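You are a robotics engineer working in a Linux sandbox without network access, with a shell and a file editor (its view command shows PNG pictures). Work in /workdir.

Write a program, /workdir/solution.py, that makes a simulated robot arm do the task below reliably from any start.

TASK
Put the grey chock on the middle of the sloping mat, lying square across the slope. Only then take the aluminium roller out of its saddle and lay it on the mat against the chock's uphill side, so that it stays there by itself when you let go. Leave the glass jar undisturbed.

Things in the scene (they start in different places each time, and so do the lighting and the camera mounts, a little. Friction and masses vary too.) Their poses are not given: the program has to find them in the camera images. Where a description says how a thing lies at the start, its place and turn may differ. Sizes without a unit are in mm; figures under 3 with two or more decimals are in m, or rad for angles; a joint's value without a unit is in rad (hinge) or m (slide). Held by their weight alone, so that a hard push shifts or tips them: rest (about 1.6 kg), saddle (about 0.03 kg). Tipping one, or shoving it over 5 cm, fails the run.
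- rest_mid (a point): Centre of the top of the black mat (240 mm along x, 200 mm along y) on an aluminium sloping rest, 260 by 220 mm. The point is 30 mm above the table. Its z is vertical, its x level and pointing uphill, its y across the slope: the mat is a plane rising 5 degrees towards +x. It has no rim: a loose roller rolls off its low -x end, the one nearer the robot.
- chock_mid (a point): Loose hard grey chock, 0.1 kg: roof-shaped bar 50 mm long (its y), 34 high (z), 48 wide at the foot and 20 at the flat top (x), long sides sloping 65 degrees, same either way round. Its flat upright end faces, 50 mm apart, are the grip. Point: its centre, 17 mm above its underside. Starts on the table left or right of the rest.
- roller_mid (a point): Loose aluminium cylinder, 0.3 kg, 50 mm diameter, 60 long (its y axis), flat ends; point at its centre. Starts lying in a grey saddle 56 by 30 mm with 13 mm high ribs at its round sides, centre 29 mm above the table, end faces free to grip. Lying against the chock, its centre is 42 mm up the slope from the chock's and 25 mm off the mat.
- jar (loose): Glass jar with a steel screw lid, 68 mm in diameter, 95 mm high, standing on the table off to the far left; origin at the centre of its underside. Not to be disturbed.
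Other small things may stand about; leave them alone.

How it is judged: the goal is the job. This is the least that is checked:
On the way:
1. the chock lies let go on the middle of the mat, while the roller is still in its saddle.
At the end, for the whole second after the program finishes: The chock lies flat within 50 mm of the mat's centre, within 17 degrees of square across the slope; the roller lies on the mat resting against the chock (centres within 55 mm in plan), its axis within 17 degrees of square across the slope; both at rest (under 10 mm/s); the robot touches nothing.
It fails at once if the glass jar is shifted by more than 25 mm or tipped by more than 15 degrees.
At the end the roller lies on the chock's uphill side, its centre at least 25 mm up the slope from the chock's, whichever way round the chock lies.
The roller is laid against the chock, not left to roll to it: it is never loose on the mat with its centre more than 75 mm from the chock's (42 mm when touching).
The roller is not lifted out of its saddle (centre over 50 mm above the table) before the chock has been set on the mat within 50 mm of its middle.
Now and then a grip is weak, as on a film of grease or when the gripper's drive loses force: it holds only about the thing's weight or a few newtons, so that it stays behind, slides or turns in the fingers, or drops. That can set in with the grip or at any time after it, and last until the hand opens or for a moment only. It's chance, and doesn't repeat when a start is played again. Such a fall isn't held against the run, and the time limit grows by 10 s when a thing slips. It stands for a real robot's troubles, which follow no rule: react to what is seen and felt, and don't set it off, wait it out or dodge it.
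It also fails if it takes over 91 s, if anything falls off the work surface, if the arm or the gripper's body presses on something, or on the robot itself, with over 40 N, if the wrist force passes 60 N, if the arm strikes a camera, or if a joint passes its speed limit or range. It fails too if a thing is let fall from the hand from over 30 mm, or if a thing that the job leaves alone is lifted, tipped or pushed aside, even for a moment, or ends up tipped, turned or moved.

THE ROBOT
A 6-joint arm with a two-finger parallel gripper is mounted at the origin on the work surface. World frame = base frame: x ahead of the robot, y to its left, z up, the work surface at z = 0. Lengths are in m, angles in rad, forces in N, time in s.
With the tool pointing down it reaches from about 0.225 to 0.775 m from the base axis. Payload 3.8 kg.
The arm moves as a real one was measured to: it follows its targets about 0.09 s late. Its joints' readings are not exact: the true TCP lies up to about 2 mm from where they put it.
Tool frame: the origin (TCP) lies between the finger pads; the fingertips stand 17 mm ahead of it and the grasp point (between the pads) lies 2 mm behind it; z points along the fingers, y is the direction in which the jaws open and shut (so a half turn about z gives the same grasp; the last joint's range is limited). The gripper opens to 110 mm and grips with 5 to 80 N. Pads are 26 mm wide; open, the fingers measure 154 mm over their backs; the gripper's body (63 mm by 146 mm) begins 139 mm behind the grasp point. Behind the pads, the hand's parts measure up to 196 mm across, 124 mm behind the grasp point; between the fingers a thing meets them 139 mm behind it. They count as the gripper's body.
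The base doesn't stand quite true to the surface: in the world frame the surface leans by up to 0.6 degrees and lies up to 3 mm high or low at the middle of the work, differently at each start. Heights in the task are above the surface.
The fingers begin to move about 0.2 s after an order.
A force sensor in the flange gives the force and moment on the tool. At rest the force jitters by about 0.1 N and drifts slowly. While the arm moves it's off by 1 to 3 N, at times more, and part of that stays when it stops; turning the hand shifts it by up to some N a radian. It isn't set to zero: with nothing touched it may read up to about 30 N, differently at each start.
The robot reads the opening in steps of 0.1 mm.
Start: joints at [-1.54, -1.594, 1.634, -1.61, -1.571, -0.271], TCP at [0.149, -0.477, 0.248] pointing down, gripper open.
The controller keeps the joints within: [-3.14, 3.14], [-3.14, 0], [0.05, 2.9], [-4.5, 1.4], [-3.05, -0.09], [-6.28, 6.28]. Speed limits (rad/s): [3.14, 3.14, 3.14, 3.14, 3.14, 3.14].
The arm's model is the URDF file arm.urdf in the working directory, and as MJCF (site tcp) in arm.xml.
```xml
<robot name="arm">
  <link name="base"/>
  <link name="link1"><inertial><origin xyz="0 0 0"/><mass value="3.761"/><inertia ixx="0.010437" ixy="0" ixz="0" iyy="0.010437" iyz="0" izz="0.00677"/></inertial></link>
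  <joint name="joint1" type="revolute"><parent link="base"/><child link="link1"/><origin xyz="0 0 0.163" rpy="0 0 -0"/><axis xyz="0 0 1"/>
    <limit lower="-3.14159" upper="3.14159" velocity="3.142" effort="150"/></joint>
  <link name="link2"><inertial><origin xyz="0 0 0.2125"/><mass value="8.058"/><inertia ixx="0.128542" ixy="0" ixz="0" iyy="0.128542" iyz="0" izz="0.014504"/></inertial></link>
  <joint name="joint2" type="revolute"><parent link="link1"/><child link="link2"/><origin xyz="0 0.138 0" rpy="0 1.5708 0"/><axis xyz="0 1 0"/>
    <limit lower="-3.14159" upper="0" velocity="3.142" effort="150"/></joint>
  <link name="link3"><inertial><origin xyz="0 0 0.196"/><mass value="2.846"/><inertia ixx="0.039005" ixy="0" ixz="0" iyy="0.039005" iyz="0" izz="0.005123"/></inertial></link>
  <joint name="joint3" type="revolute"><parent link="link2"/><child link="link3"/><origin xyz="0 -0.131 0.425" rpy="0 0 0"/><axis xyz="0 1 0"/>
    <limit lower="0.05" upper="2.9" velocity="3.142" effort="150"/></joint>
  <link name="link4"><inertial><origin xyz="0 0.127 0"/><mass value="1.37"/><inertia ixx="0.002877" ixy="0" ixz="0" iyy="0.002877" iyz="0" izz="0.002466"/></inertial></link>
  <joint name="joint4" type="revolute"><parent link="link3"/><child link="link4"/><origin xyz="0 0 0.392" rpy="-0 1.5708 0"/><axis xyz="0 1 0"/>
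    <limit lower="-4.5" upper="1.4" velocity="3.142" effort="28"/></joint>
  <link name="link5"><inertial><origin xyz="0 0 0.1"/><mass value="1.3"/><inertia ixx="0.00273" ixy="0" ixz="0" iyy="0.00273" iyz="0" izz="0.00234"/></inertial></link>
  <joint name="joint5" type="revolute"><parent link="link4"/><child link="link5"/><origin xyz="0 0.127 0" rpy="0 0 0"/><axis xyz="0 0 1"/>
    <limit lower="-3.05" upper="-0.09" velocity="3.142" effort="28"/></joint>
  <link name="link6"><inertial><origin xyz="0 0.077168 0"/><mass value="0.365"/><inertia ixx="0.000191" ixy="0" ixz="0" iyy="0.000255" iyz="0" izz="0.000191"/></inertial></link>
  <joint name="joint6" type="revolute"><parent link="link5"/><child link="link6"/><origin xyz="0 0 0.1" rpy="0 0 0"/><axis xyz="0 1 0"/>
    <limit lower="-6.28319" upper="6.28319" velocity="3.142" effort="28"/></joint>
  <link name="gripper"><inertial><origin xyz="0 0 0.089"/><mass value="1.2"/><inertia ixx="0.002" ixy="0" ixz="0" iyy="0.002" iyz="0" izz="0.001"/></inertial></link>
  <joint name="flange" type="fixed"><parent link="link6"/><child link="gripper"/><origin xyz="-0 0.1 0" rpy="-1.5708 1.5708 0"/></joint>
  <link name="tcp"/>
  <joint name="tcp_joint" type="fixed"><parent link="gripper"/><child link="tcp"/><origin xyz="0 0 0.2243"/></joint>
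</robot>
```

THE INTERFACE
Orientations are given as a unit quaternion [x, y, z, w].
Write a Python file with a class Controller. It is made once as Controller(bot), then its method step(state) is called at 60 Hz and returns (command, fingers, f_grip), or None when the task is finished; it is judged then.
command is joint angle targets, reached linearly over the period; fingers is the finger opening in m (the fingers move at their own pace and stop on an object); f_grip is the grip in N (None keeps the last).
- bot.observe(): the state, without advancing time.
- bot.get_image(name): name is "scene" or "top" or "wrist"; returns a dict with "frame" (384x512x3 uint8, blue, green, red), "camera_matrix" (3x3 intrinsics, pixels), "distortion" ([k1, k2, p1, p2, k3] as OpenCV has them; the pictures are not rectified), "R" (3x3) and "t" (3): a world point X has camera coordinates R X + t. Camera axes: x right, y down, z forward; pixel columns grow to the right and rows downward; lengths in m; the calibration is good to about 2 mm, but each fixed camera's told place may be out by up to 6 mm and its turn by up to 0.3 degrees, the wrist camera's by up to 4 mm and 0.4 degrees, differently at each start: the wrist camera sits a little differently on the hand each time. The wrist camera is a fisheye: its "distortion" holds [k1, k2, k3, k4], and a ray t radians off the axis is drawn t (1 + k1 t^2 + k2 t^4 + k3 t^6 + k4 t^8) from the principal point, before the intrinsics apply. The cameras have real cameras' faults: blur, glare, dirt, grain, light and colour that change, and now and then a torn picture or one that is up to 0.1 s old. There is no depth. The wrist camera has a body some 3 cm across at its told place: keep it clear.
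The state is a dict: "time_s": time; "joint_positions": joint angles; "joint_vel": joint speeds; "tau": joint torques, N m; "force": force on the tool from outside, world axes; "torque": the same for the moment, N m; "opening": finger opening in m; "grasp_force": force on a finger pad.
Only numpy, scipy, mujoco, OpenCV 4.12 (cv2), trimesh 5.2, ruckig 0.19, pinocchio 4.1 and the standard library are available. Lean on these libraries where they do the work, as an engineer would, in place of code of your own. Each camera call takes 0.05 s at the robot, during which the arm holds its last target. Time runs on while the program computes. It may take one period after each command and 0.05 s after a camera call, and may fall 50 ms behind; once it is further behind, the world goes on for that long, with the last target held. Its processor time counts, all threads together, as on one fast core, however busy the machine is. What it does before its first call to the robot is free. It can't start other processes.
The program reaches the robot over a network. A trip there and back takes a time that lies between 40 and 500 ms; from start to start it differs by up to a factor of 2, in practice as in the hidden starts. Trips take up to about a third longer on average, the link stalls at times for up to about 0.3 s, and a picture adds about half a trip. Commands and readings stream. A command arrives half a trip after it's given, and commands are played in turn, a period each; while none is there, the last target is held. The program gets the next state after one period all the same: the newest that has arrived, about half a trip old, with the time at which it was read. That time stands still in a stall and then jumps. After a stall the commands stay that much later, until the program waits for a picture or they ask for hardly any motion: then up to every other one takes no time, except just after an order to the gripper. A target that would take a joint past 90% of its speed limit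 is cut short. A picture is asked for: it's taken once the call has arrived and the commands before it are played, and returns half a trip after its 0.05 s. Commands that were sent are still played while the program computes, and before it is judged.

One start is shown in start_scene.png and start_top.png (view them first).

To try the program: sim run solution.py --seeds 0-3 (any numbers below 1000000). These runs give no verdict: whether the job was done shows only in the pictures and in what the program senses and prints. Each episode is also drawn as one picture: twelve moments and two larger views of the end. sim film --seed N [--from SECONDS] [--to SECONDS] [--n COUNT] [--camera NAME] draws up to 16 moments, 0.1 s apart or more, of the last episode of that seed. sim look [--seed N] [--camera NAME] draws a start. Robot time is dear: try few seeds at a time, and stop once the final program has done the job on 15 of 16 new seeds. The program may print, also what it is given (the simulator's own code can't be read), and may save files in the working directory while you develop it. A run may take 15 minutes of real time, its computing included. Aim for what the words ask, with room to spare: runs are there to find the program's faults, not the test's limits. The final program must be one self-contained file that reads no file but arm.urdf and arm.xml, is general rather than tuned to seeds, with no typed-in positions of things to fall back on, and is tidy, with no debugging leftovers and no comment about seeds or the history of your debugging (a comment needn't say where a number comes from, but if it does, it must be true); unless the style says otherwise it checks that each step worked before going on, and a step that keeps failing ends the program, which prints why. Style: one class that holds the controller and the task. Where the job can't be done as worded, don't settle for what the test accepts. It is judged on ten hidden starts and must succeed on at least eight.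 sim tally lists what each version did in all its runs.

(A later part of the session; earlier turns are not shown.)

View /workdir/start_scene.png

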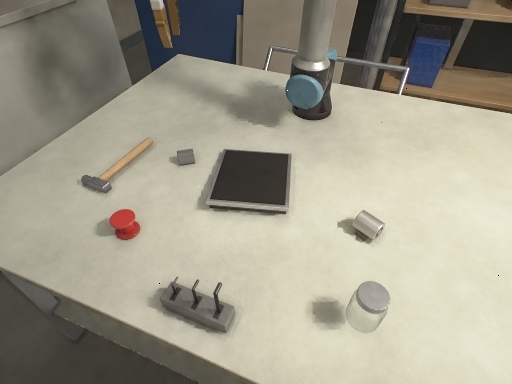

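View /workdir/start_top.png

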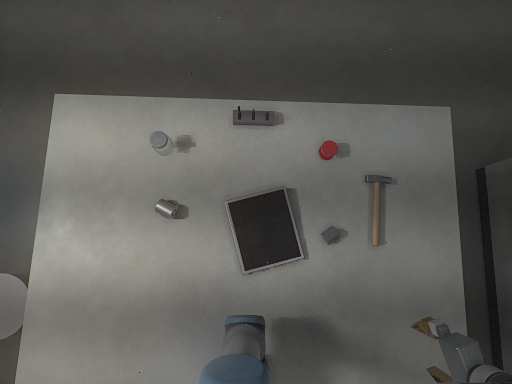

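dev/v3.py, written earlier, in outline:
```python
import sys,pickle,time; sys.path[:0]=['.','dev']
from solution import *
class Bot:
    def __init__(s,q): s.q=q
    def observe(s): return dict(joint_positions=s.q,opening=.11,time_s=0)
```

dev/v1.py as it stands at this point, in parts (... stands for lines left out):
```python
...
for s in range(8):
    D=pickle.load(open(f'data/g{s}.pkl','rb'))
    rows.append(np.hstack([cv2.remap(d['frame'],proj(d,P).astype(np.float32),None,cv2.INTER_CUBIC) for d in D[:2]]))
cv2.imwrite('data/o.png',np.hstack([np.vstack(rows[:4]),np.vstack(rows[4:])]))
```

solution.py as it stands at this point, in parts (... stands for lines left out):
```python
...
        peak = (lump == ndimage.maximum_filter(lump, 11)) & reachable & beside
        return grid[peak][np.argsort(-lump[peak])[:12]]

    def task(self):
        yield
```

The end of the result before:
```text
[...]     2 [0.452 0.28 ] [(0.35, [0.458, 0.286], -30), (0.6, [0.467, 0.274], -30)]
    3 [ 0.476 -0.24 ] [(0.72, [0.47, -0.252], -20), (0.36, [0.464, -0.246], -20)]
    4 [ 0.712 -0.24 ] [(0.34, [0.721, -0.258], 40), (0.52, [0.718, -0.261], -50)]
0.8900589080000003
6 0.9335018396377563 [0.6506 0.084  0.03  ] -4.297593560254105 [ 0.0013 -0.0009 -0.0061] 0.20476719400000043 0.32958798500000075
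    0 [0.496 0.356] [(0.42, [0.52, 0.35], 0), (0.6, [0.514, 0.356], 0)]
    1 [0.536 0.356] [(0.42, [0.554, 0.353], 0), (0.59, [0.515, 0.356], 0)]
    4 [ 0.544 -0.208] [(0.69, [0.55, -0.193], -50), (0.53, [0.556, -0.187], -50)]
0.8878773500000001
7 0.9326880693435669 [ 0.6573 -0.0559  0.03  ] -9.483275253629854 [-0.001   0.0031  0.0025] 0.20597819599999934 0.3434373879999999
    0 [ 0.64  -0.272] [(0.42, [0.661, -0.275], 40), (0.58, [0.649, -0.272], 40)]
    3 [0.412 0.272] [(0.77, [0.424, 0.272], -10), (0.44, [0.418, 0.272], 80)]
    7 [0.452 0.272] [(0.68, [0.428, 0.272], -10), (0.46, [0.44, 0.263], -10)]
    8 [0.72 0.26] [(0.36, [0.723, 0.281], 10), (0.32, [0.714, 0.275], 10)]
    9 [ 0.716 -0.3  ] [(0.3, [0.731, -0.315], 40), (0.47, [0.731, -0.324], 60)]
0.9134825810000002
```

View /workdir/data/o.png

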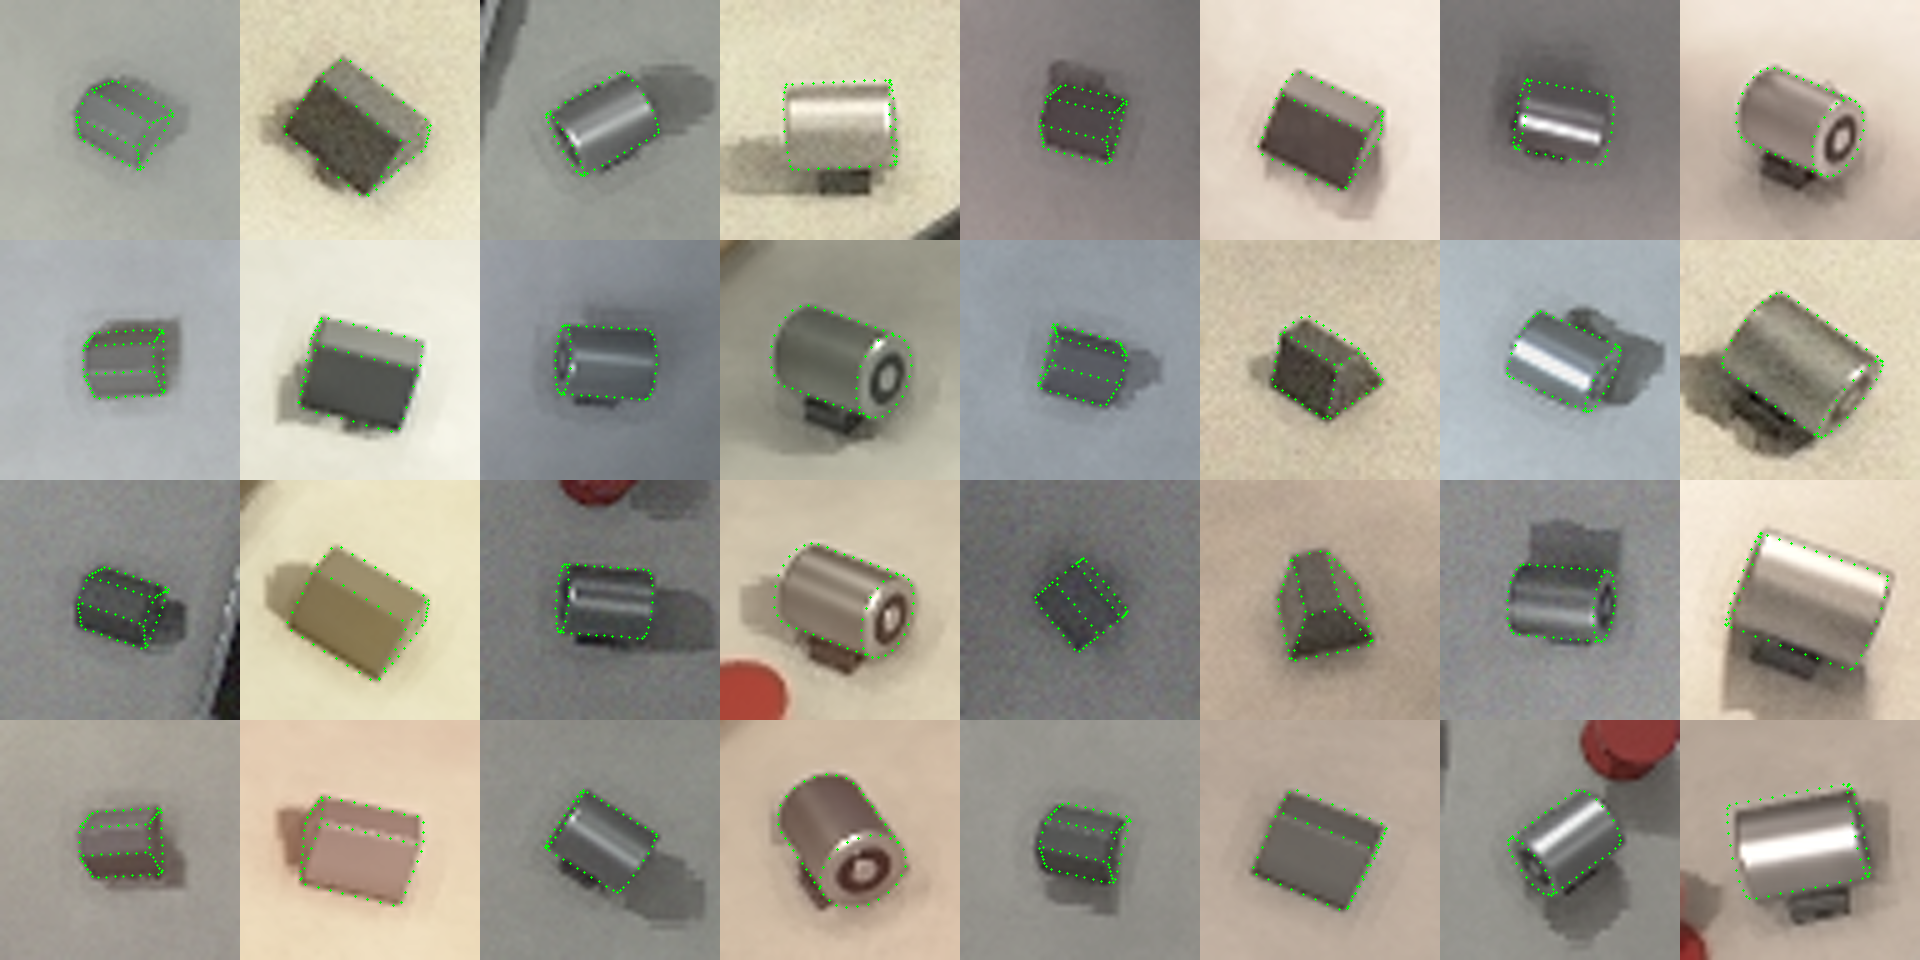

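```bash
cd /workdir; python - <<'E'
s=open('solution.py').read()
s=s[:s.index("    def task(self):")]
s+='''    def is_grey(self, view, p):
        ring = [p + 0.06 * turn(EZ, a) @ EX for a in np.arange(16) * np.pi / 8]
        core = [p + 0.005 * np.array(d) for d in product((-2, -1, 0, 1, 2), (-2, -1, 0, 1, 2), [0])]
        colours = [np.log(np.median(self.sample(view.frame, self.project(view, np.array([spots])))[0], axis=0) + 20.0) for spots in (ring, core)]
        return np.ptp(colours[1] - colours[0]) < 0.4

    def task(self):
        fixed = [self.look("top"), self.look("scene")]
        if not self.find_mat(fixed):
            raise RuntimeError("no mat")
        self.refine([(self.mat, fixed)], True, (4, 2))
        views = list(fixed)
        for side in (-1, 1):
            R = turn(EZ, side * np.pi / 2)
            yield from self.move(np.r_[self.mat.p[:2], 0.13] - 0.0 * R[:, 0], R)
            yield from self.settle()
            views.append(self.look("wrist"))
        self.refine([(self.mat, views)], True, (4, 2))
        attitudes = [turn(EZ, a) for a in np.radians(np.arange(-90, 90, 10))]
        found = []
        for p in self.candidates(fixed):
            if self.is_grey(fixed[0], p):
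                found.append([self.search(t, fixed, np.r_[p[:2], z], attitudes, .024, .003, .003) for t, z in ((self.chock, .017), (self.roller, .029))])
        for k, t in enumerate((self.chock, self.roller)):
            score, t.p, t.R = max((r[k] for r in found if r[k][0] > r[1 - k][0]), key=lambda r: r[0])
            t.ground = np.eye(3)
            self.say(f"{t.name} {score:.2f} {t.p.round(4)}")
        self.refine([(t, views) for t in (self.mat, self.chock, self.roller)], True)
        self.say(f"{self.base_error} {self.camera_error}")
        for t, dz, goal in ((self.chock, 0.008, self.mat.p + self.mat.R @ [0, 0, 0.017]), (self.roller, -0.002, self.mat.p + self.mat.R @ [0.048, 0, 0.025])):
            self.fingers = 0.1
            yield from self.move(np.r_[t.p[:2], 0.13], t.R)
            yield from self.move(np.r_[t.p[:2], 0.08], t.R)
            yield from self.settle()
            near = [self.look("wrist"), self.look("scene")]
            before = t.p
            self.refine([(t, near)])
            self.say(f"{t.name} moved {(t.p - before).round(4)}")
            self.fingers = t.length + 0.024
            yield from self.wait(0.5)
            yield from self.move(t.p + dz * EZ, t.R, NEAR)
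            yield from self.settle()
            self.look("wrist")
            self.fingers, self.grip = 0.0, 25.0
            yield from self.wait(1.2)
            self.look("wrist")
            yield from self.move(np.r_[t.p[:2], 0.10], t.R, NEAR)
            yield from self.move(np.r_[goal[:2], 0.10], self.mat.R, CARRY)
            yield from self.move(goal + (dz + 0.012) * EZ, self.mat.R, NEAR)
            yield from self.settle()
            self.look("wrist"), self.look("scene")
            zero = self.state["force"].copy()
            for _ in self.line(goal + (dz - 0.01) * EZ, None, FEEL):
                if self.state["force"][2] - zero[2] > CONTACT_FORCE:
                    break
                yield
            p, R = self.tool(self.state["joint_positions"])
            self.say(f"touch at {(p - goal - dz * EZ).round(4)} cmd {(self.tool(self.q)[0] - goal - dz * EZ).round(4)}")
            yield from self.move(p + 0.0005 * EZ, None, NEAR)
            yield from self.settle()
            self.look("wrist"), self.look("scene")
            self.fingers = t.length + 0.024
            yield from self.wait(0.8)
            yield from self.move(np.r_[goal[:2], 0.11], None, NEAR)
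            self.fingers = 0.11
            yield from self.move(np.r_[goal[:2], 0.11] - 0.06 * self.mat.R[:, 0], None)
            yield from self.settle()
            self.look("wrist"), self.look("scene")
'''
open('solution.py','w').write(s)
E
cat > dev/log_tail.py <<'E'


import pickle as _pk
_Base = Controller
class Controller(_Base):
    def __init__(s, bot):
        s.LOG = []; s.IMS = []; s.SAID = []
        super().__init__(bot)
    def make_view(s, name, image):
        s.IMS.append(dict(image, name=name, q=s.q.copy(), opening=s.state['opening'], time=s.state['time_s']))
        v = super().make_view(name, image); v.index = len(s.IMS) - 1
        return v
    def step(s, state):
        try:
            out = super().step(state)
        except Exception:
            import traceback; print(traceback.format_exc()); out = None
        s.LOG.append(dict(state, cmd=s.q.copy(), fingers=s.fingers))
        if out is None or state['time_s'] > 89 and len(s.LOG) % 60 == 0:
            tag = '%05d' % (abs(s.IMS[0]['t'][0]) * 1e6 % 1e5)
            _pk.dump(dict(log=s.LOG, ims=s.IMS, cam=s.camera_error, base=s.base_error, things={t.name: (t.p, t.R) for t in (s.mat, s.chock, s.roller)}), open(f'data/r_{tag}.pkl', 'wb'))
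            print('TAG', tag)
        return out
E
cat > dev/run.sh <<'E'
#!/bin/bash
# usage: run.sh seeds [extra tail]
cd /workdir; cat solution.py dev/log_tail.py $2 > dev/logged.py
sim run dev/logged.py --seeds $1 | tee data/last.txt
awk '/^seed/{s=$2; sub(":","",s)} /TAG/{print "mv data/r_"$2".pkl data/r"s".pkl 2>/dev/null"}' data/last.txt | sh
E
chmod +x dev/run.sh; time dev/run.sh 1,3
```

```text
seed 1: ran (39.63 s, 1.25 s of it while the program computed)
  peaks (forces smoothed over 0.04 s; joint_speed as a share of its limit): {'wrist_N': 16.45, 'joint_speed': 0.66}
  printed:
      6.0 s  chock 0.74 [0.501 0.275 0.017]
      6.0 s  roller 0.63 [ 0.525 -0.31   0.029]
      6.0 s  [-0.00263951  0.00043593 -0.01608351] {'top': array([ 0.0029263 , -0.00202495, -0.00212788, -0.00308585, -0.00486724,
           -0.00198789]), 'scene': array([ 0.0025147 , -0.00068365,  0.00017069,  0.00339635, -0.00032221,
           -0.00385606]), 'wrist': array([ 0.00083572, -0.00620448,  0.00233969,  0.00517279, -0.00776081,
            0.02006733])}
      9.5 s  chock moved [ 0.0002 -0.0003  0.    ]
     19.1 s  touch at [ 0.0001 -0.     -0.0032] cmd [ 0.      0.     -0.0053]
     25.1 s  roller moved [0.0018 0.0022 0.    ]
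     34.7 s  touch at [-0.0002  0.0001  0.0006] cmd [ 0.     0.    -0.001]
    TAG 13012
seed 3: ran (38.84 s, 0.95 s of it while the program computed)
  peaks (forces smoothed over 0.04 s; joint_speed as a share of its limit): {'wrist_N': 20.78, 'joint_speed': 0.69}
  printed:
      6.1 s  chock 0.65 [0.44  0.338 0.017]
      6.1 s  roller 0.69 [ 0.617 -0.3    0.029]
      6.1 s  [ 0.00167886 -0.00127049 -0.00702486] {'top': array([-0.00056183,  0.00032212, -0.00095449,  0.0006053 ,  0.00130404,
           -0.0040243 ]), 'scene': array([-0.00094875, -0.00075852, -0.00141438,  0.00075456,  0.0004152 ,
            0.00015376]), 'wrist': array([ 1.65545996e-05, -3.71178946e-03, -4.02738947e-05,  5.03444315e-03,
           -2.50561184e-03,  1.95281236e-02])}
      9.4 s  chock moved [-0.0002 -0.0004  0.    ]
     18.1 s  touch at [-0.     0.     0.005] cmd [ 0.     -0.      0.0031]
     24.2 s  roller moved [-0.0003  0.0005  0.    ]
     33.9 s  touch at [-0.0002  0.      0.    ] cmd [ 0.     -0.     -0.0017]
    TAG 01008
seed 1 drawn, picture: /workdir/pics/film_11_1.png
seed 3 drawn, picture: /workdir/pics/film_11_3.png
2 run

real	1m1.498s
user	0m0.068s
sys	0m0.019s
```

View /workdir/pics/film_11_3.png

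```bash
cd /workdir; python -c "import matplotlib" ; cat > dev/plot.py <<'E'
import sys,pickle; sys.path[:0]=['.','dev']
from v3 import *
def plot(s,t0=0,t1=999):
    D=pickle.load(open(f'data/r{s}.pkl','rb')); L=[l for l in D['log'] if t0<=l['time_s']<=t1]; c=Controller(Bot(L[0]['cmd']))
    t=np.array([l['time_s'] for l in L]); F=np.array([l['force'] for l in L]); F-=F[0]
    P=np.array([c.tool(l['joint_positions'])[0] for l in L]); C=np.array([c.tool(l['cmd'])[0] for l in L])
    pan=[('F',F),('z',np.c_[P[:,2],C[:,2]]*1e3),('open',np.array([[l['opening']*1e3,l['fingers']*1e3,l['grasp_force']] for l in L])),('err',np.clip((P-C)*1e3,-2,2))]
    out=[]
    for n,Y in pan:
        im=np.full((250,1800,3),255,np.uint8); lo,hi=Y.min(),Y.max()+1e-6
        fx=lambda t_:(t_-t[0])/(t[-1]-t[0])*1740+50
        for k in np.arange(np.ceil(t[0]),t[-1]): cv2.line(im,(int(fx(k)),0),(int(fx(k)),250),(225,)*3); cv2.putText(im,str(int(k)),(int(fx(k)),247),0,.35,(0,0,0))
        for y in np.linspace(lo,hi,7): v=int(235-(y-lo)/(hi-lo)*225); cv2.line(im,(50,v),(1800,v),(225,)*3); cv2.putText(im,'%.1f'%y,(0,v+4),0,.4,(0,0,0))
        for y,col in zip(Y.T,[(0,0,255),(0,160,0),(255,0,0)]): cv2.polylines(im,[np.c_[fx(t),235-(y-lo)/(hi-lo)*225].astype(np.int32)],False,col)
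        cv2.putText(im,n,(60,20),0,.6,(0,0,0)); out.append(im)
    cv2.imwrite('data/p.png',np.vstack(out))
if __name__=='__main__': plot(sys.argv[1],*map(float,sys.argv[2:]))
E
cat > dev/show.py <<'E'
import sys,pickle; sys.path[:0]=['.','dev']
from v3 import *
D=pickle.load(open(f'data/r{sys.argv[1]}.pkl','rb')); c=Controller(Bot(D['log'][0]['cmd'])); c.camera_error=D['cam']; c.base_error=D['base']; c.mat.p,c.mat.R=D['things']['mat']
ims=[]
for d in D['ims']:
    if d['name']!='wrist': continue
    c.q=d['q']; c.state=dict(opening=d['opening']); v=c.make_view('wrist',d)
    im=cv2.resize(d['frame'][110:280,150:360],None,fx=2.4,fy=2.4,interpolation=cv2.INTER_CUBIC)
    for u in (c.outline(v,c.mat,c.mat.p,c.mat.R,c.camera(v))[1]-[150,110]+.5)*2.4: cv2.circle(im,(int(u[0]),int(u[1])),1,(0,255,0),-1)
    m=cv2.resize(v.clear[110:280,150:360],None,fx=2.4,fy=2.4)>.5; im[cv2.Canny(m.astype(np.uint8)*255,50,50)>0]=(0,0,255)
    cv2.putText(im,'%.1f'%d['time'],(5,20),0,.6,(255,0,0),2); ims.append(im)
while len(ims)%4: ims.append(ims[0]*0)
cv2.imwrite('data/o.png',np.vstack([np.hstack(ims[i:i+4]) for i in range(0,len(ims),4)]))
E
python dev/plot.py 1; python dev/show.py 1
```

View /workdir/data/p.png

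View /workdir/data/o.png

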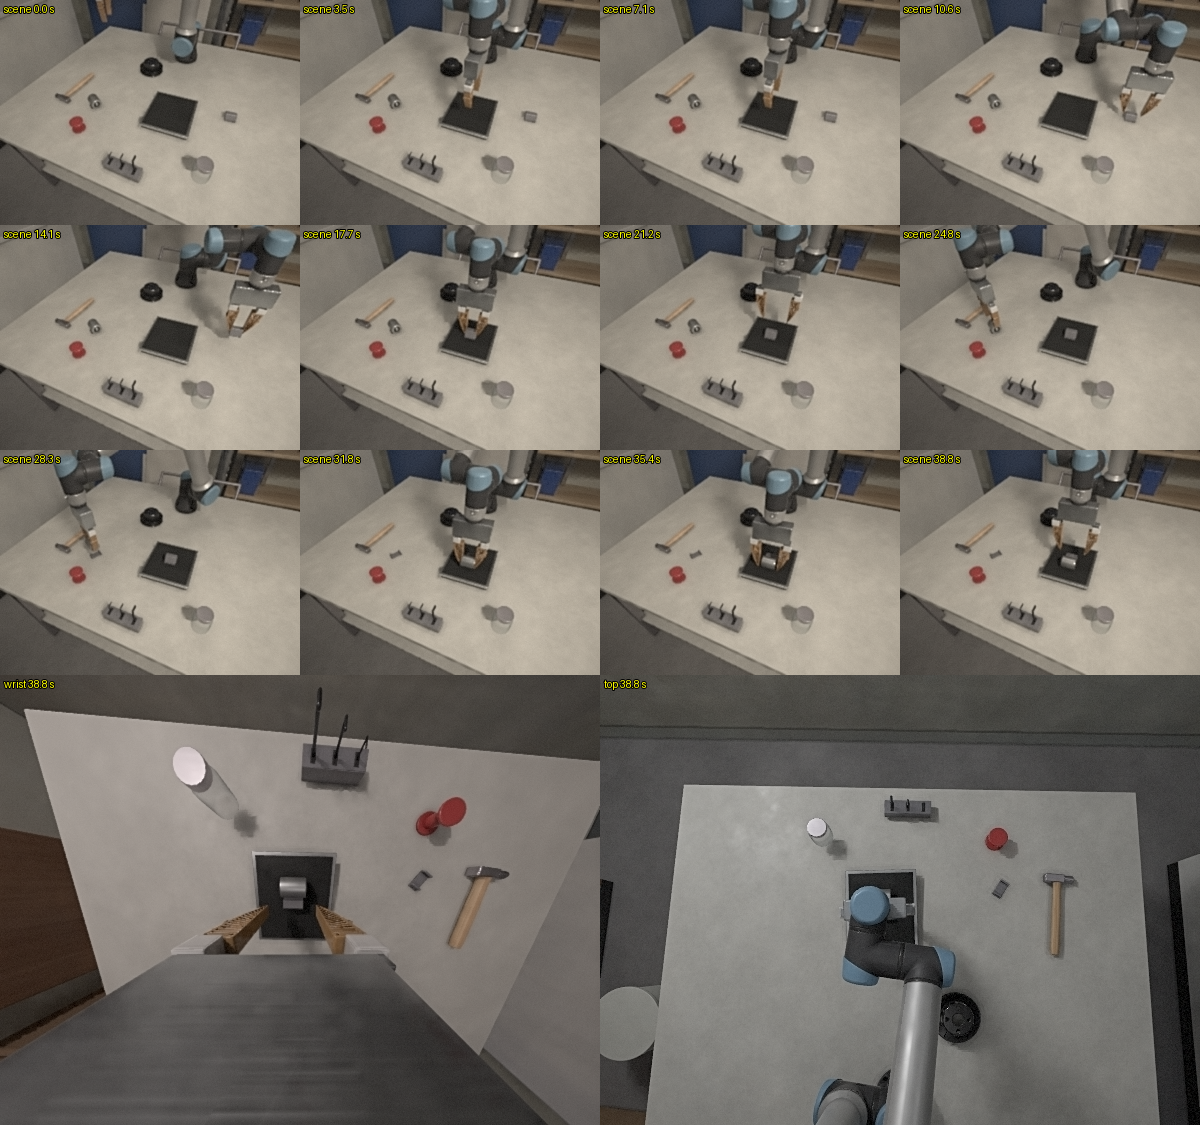

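```text
Traceback (most recent call last):
  File "<string>", line 1, in <module>
    import matplotlib
ModuleNotFoundError: No module named 'matplotlib'
```

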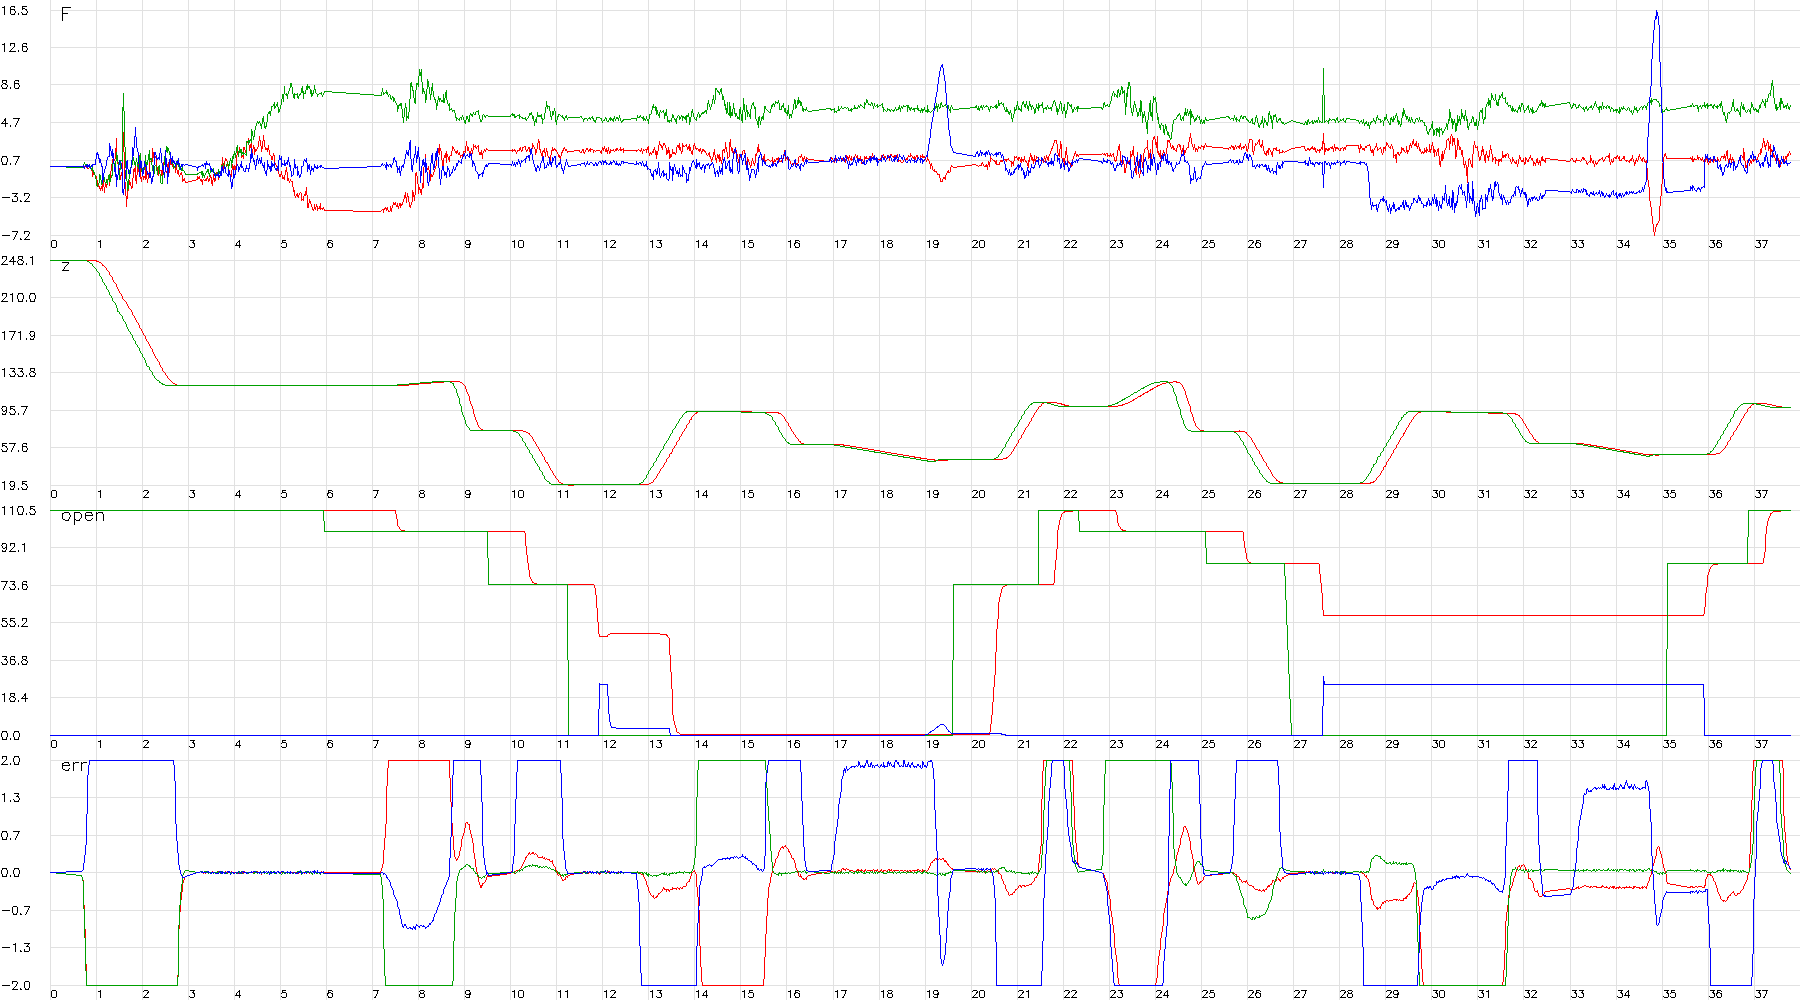

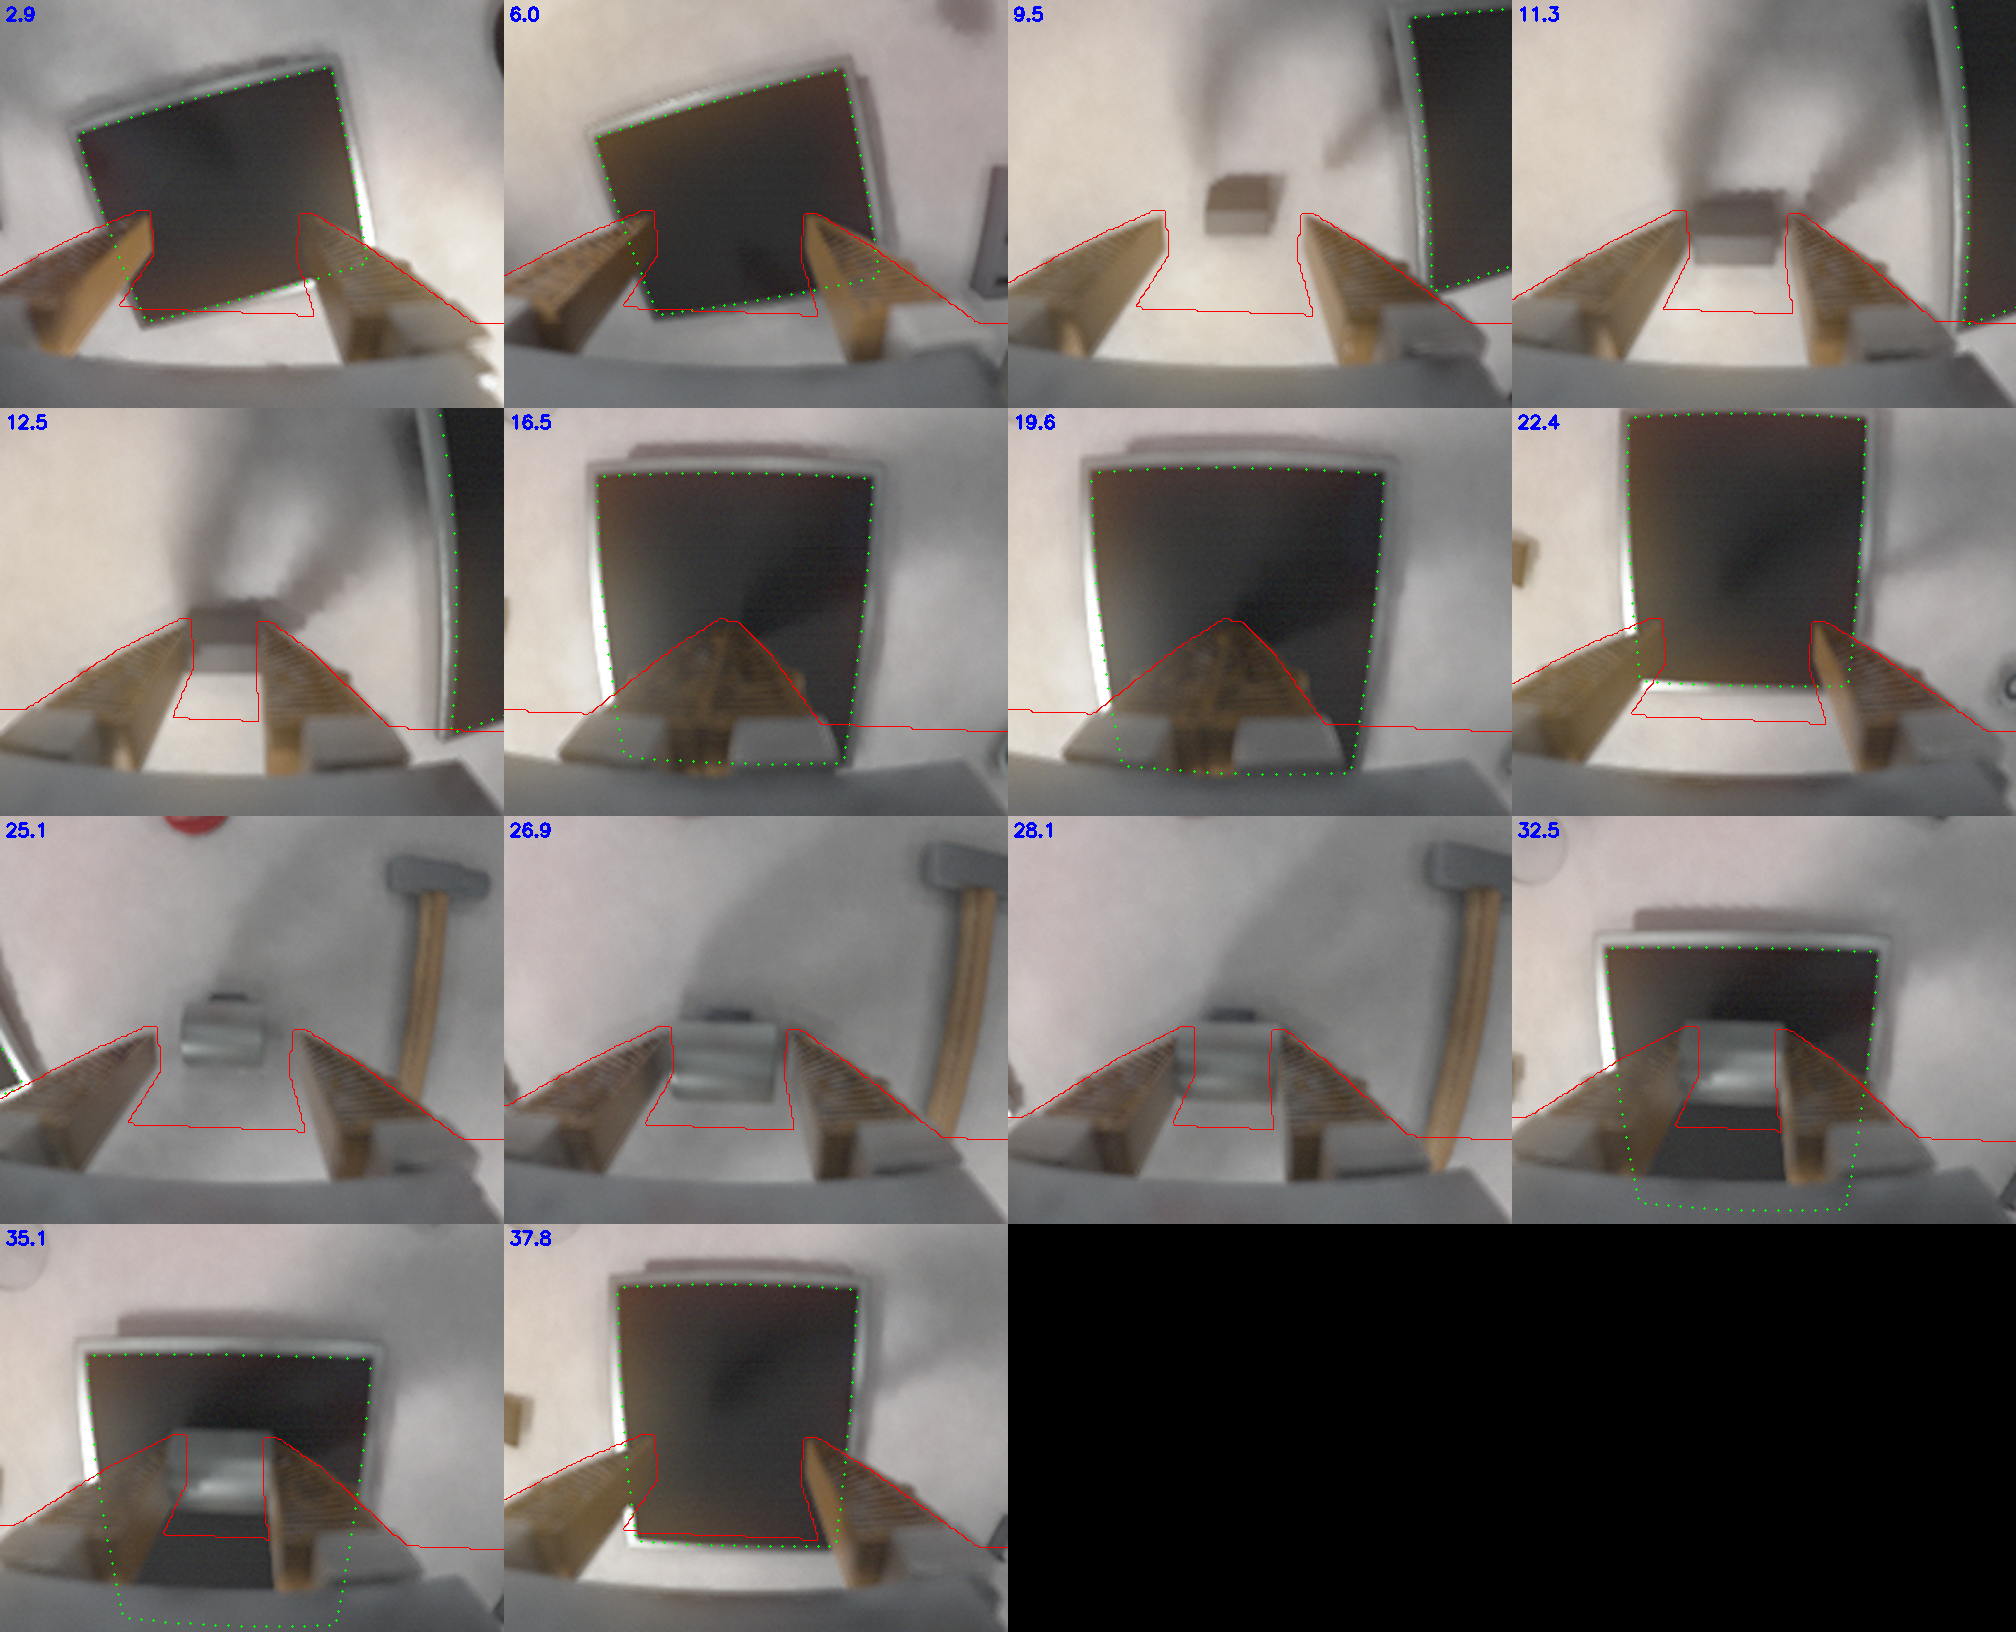

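View /workdir/pics/film_11_1.png

```bash
cd /workdir; cat > dev/cal.py <<'E'
import sys,pickle; sys.path[:0]=['.','dev']
from v3 import *
np.set_printoptions(suppress=True,precision=1,linewidth=200)
for s in sys.argv[1:]:
    D=pickle.load(open(f'data/r{s}.pkl','rb')); c=Controller(Bot(D['log'][0]['cmd'])); c.mat.p,c.mat.R=D['things']['mat']; c.mat.ground=np.eye(3)
    p0,R0=D['things']['mat']
    for d in D['ims']:
        c.q=d['q']; c.state=dict(opening=d['opening']); v=c.make_view(d['name'],d)
        if '--' not in s:
            g=cv2.GaussianBlur(cv2.cvtColor(d['frame'],cv2.COLOR_BGR2GRAY).astype(np.float32),(0,0),.7)/100
            v.gradient=np.dstack([cv2.Scharr(g,-1,1,0),cv2.Scharr(g,-1,0,1)])/32*v.clear[...,None]
        c.mat.p,c.mat.R=p0,R0
        c.refine([(c.mat,[v])],False,(5,3,2))
        pt,f,n=c.match_edges(v,c.mat,2.5); u=c.project(v,pt@c.mat.R.T+c.mat.p); n/=np.linalg.norm(n,axis=1)[:,None]
        r=((f-u)*n).sum(1)*np.sign(((u-c.project(v,c.mat.p))*n).sum(1))
        sides=[pt[:,0]>.119,pt[:,0]<-.119,pt[:,1]>.099,pt[:,1]<-.099]
        print(s,d['name'],'%.1f'%d['time'],(c.mat.p-p0)[:2]*1e3,'yaw %.2f'%np.degrees(yaw_of(c.mat.R)-yaw_of(R0)),len(pt),np.array([np.median(r[k]) if k.any() else np.nan for k in sides]),'%.2f'%r.std(), 'hand yaw %.0f'%np.degrees(yaw_of(c.tool(d['q'])[1])))
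E
python dev/cal.py 1 3; python dev/plot.py 3 10 36
```

View /workdir/data/p.png

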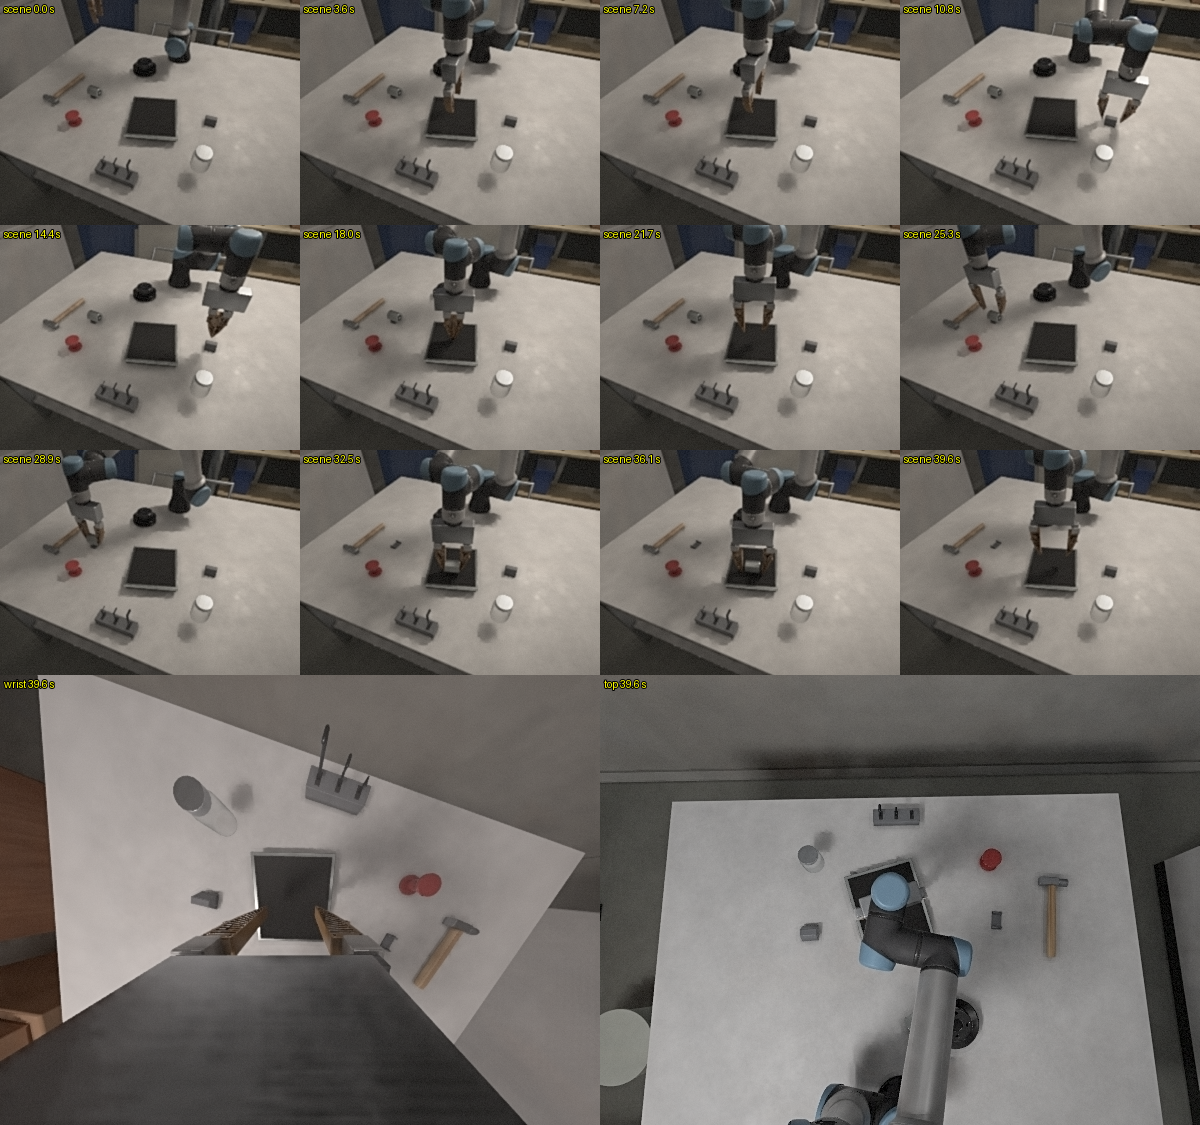

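```text
1 top 0.0 [-6.8  8.5] yaw 0.02 74 [-0.2  0.  -0.1 -0.3] 0.23 hand yaw -73
1 scene 0.0 [ 3.6 -1. ] yaw 0.17 73 [1.  0.8 0.  0. ] 0.59 hand yaw -73
1 wrist 2.9 [3.4 3.2] yaw -1.34 42 [-0.2 -0.3 -0.8  0. ] 0.31 hand yaw -90
1 wrist 6.0 [-3.8 -3.3] yaw -1.35 38 [ 0.  0.  0. nan] 0.43 hand yaw 90
1 wrist 9.5 [-7.9 -0.2] yaw -0.38 61 [0.  2.  1.3 0.5] 0.85 hand yaw 1
1 scene 9.5 [ 3.2 -1.1] yaw 0.20 71 [1.2 0.8 0.  0. ] 0.61 hand yaw 1
1 wrist 11.3 [0.9 3.7] yaw -1.37 50 [0.  nan 0.7 1. ] 0.56 hand yaw 1
1 wrist 12.5 [1.  3.7] yaw -1.20 49 [0.  nan 0.8 1. ] 0.50 hand yaw 1
1 wrist 16.5 [-3.7  2.1] yaw -1.17 45 [ 0.   nan -0.6 -0.5] 0.39 hand yaw 15
1 scene 16.5 [ 5.  -0.6] yaw 0.19 65 [0.5 1.2 0.  0. ] 0.53 hand yaw 15
1 wrist 19.6 [-3.4  2.2] yaw -1.16 45 [ 0.   nan -0.7 -0.5] 0.40 hand yaw 15
1 scene 19.6 [ 5.4 -0.5] yaw 0.27 63 [0.3 1.3 0.  0. ] 0.50 hand yaw 15
1 wrist 22.4 [-3.3  0.9] yaw -1.30 58 [-0.2 -0.5 -0.5 -0.5] 0.29 hand yaw 15
1 scene 22.4 [ 4.3 -0.8] yaw 0.16 69 [0.8 1.  0.  0. ] 0.54 hand yaw 15
1 wrist 25.1 [11.   1.3] yaw -1.96 55 [0.  nan 0.6 0.5] 0.41 hand yaw -5
1 scene 25.1 [ 3.6 -1. ] yaw 0.21 73 [1.  0.8 0.  0. ] 0.61 hand yaw -5
1 wrist 26.9 [11.3 -0.4] yaw -2.21 53 [0.  nan 0.5 0.5] 0.55 hand yaw -5
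1 wrist 28.1 [11.4 -0.4] yaw -2.10 53 [0.  nan 0.5 0.5] 0.55 hand yaw -5
1 wrist 32.5 [-3.7  3.5] yaw -1.14 32 [ 0.   nan -1.  -0.5] 0.42 hand yaw 15
1 scene 32.5 [ 5.7 -0.5] yaw 0.23 58 [0.3 1.3 0.  0. ] 0.49 hand yaw 15
1 wrist 35.1 [-3.1  3.8] yaw -1.33 31 [ 0.   nan -0.8 -0.5] 0.47 hand yaw 15
1 scene 35.1 [ 5.8 -0.6] yaw 0.30 56 [0.3 1.2 0.  0. ] 0.45 hand yaw 15
1 wrist 37.8 [-3.5  2. ] yaw -1.29 39 [ 0.   nan -0.5 -0.5] 0.37 hand yaw 15
1 scene 37.8 [ 5.2 -0.8] yaw 0.27 65 [0.5 1.2 0.  0. ] 0.52 hand yaw 15
3 top 0.0 [ 0.1 -2.8] yaw 0.25 74 [0. 0. 0. 0.] 0.21 hand yaw -73
3 scene 0.0 [4.6 1.9] yaw 0.60 72 [ 0.5  0.5 -0.2 -0.2] 0.60 hand yaw -73
3 wrist 3.0 [0.9 1. ] yaw -1.39 39 [-0.5 -0.5  nan  0. ] 0.35 hand yaw -90
3 wrist 6.1 [-1.3 -1.8] yaw -1.05 39 [-0.4 -0.7  0.   nan] 0.33 hand yaw 90
3 wrist 9.4 [ 0.8 -0.7] yaw -1.70 56 [0.  nan 0.5 0.3] 0.27 hand yaw 5
3 scene 9.4 [4.5 1.9] yaw 0.69 72 [ 0.7  0.5 -0.2 -0.2] 0.65 hand yaw 5
3 wrist 11.2 [-0.   0.5] yaw -1.77 56 [0.  nan 0.2 0.5] 0.24 hand yaw 6
3 wrist 12.4 [-0.   0.5] yaw -1.76 56 [0.  nan 0.3 0.4] 0.23 hand yaw 6
3 wrist 16.4 [-2.   0.5] yaw -1.26 40 [ 0.   nan -0.5 -0.4] 0.35 hand yaw 3
3 scene 16.4 [5.4 2.4] yaw 0.40 61 [ 0.3  0.7 -0.2 -0.2] 0.53 hand yaw 3
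3 wrist 18.6 [-1.5  0.7] yaw -1.28 40 [ 0.   nan -0.5 -0.3] 0.29 hand yaw 3
3 scene 18.6 [6.  2.5] yaw 0.33 62 [ 0.2  0.5 -0.2 -0.2] 0.45 hand yaw 3
3 wrist 21.2 [-1.6 -1.1] yaw -1.37 58 [-0.3 -1.  -0.5 -0.5] 0.42 hand yaw 3
3 scene 21.2 [5.4 2.4] yaw 0.34 67 [ 0.3  0.3 -0.3 -0.2] 0.51 hand yaw 3
3 wrist 24.2 [0. 0.] yaw 0.00 0 [nan nan nan nan] nan hand yaw -32
3 scene 24.2 [5.  1.8] yaw 0.72 72 [ 0.5  0.5 -0.1 -0.3] 0.56 hand yaw -32
3 wrist 25.9 [0. 0.] yaw 0.00 0 [nan nan nan nan] nan hand yaw -32
3 wrist 27.1 [0. 0.] yaw 0.00 0 [nan nan nan nan] nan hand yaw -32
3 wrist 31.6 [-1.4  1.6] yaw -1.10 32 [ 0.   nan -0.3 -0.4] 0.28 hand yaw 3
3 scene 31.6 [5.9 2.5] yaw 0.34 57 [ 0.3  0.5 -0.2 -0.1] 0.46 hand yaw 3
3 wrist 34.3 [-0.9  1.9] yaw -1.37 32 [ 0.   nan -0.3 -0.3] 0.24 hand yaw 3
3 scene 34.3 [6.4 2.6] yaw 0.14 57 [ 0.3  0.5 -0.2 -0.1] 0.43 hand yaw 3
3 wrist 37.0 [-1.2  0.1] yaw -1.31 39 [ 0.   nan -0.5 -0.5] 0.34 hand yaw 3
3 scene 37.0 [5.9 2.6] yaw 0.15 62 [ 0.2  0.5 -0.3 -0.2] 0.46 hand yaw 3
numpy/_core/_methods.py:222: RuntimeWarning: Degrees of freedom <= 0 for slice
  ret = _var(a, axis=axis, dtype=dtype, out=out, ddof=ddof,
numpy/_core/_methods.py:180: RuntimeWarning: invalid value encountered in divide
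  arrmean = um.true_divide(arrmean, div, out=arrmean,
numpy/_core/_methods.py:214: RuntimeWarning: invalid value encountered in scalar divide
  ret = ret.dtype.type(ret / rcount)
```

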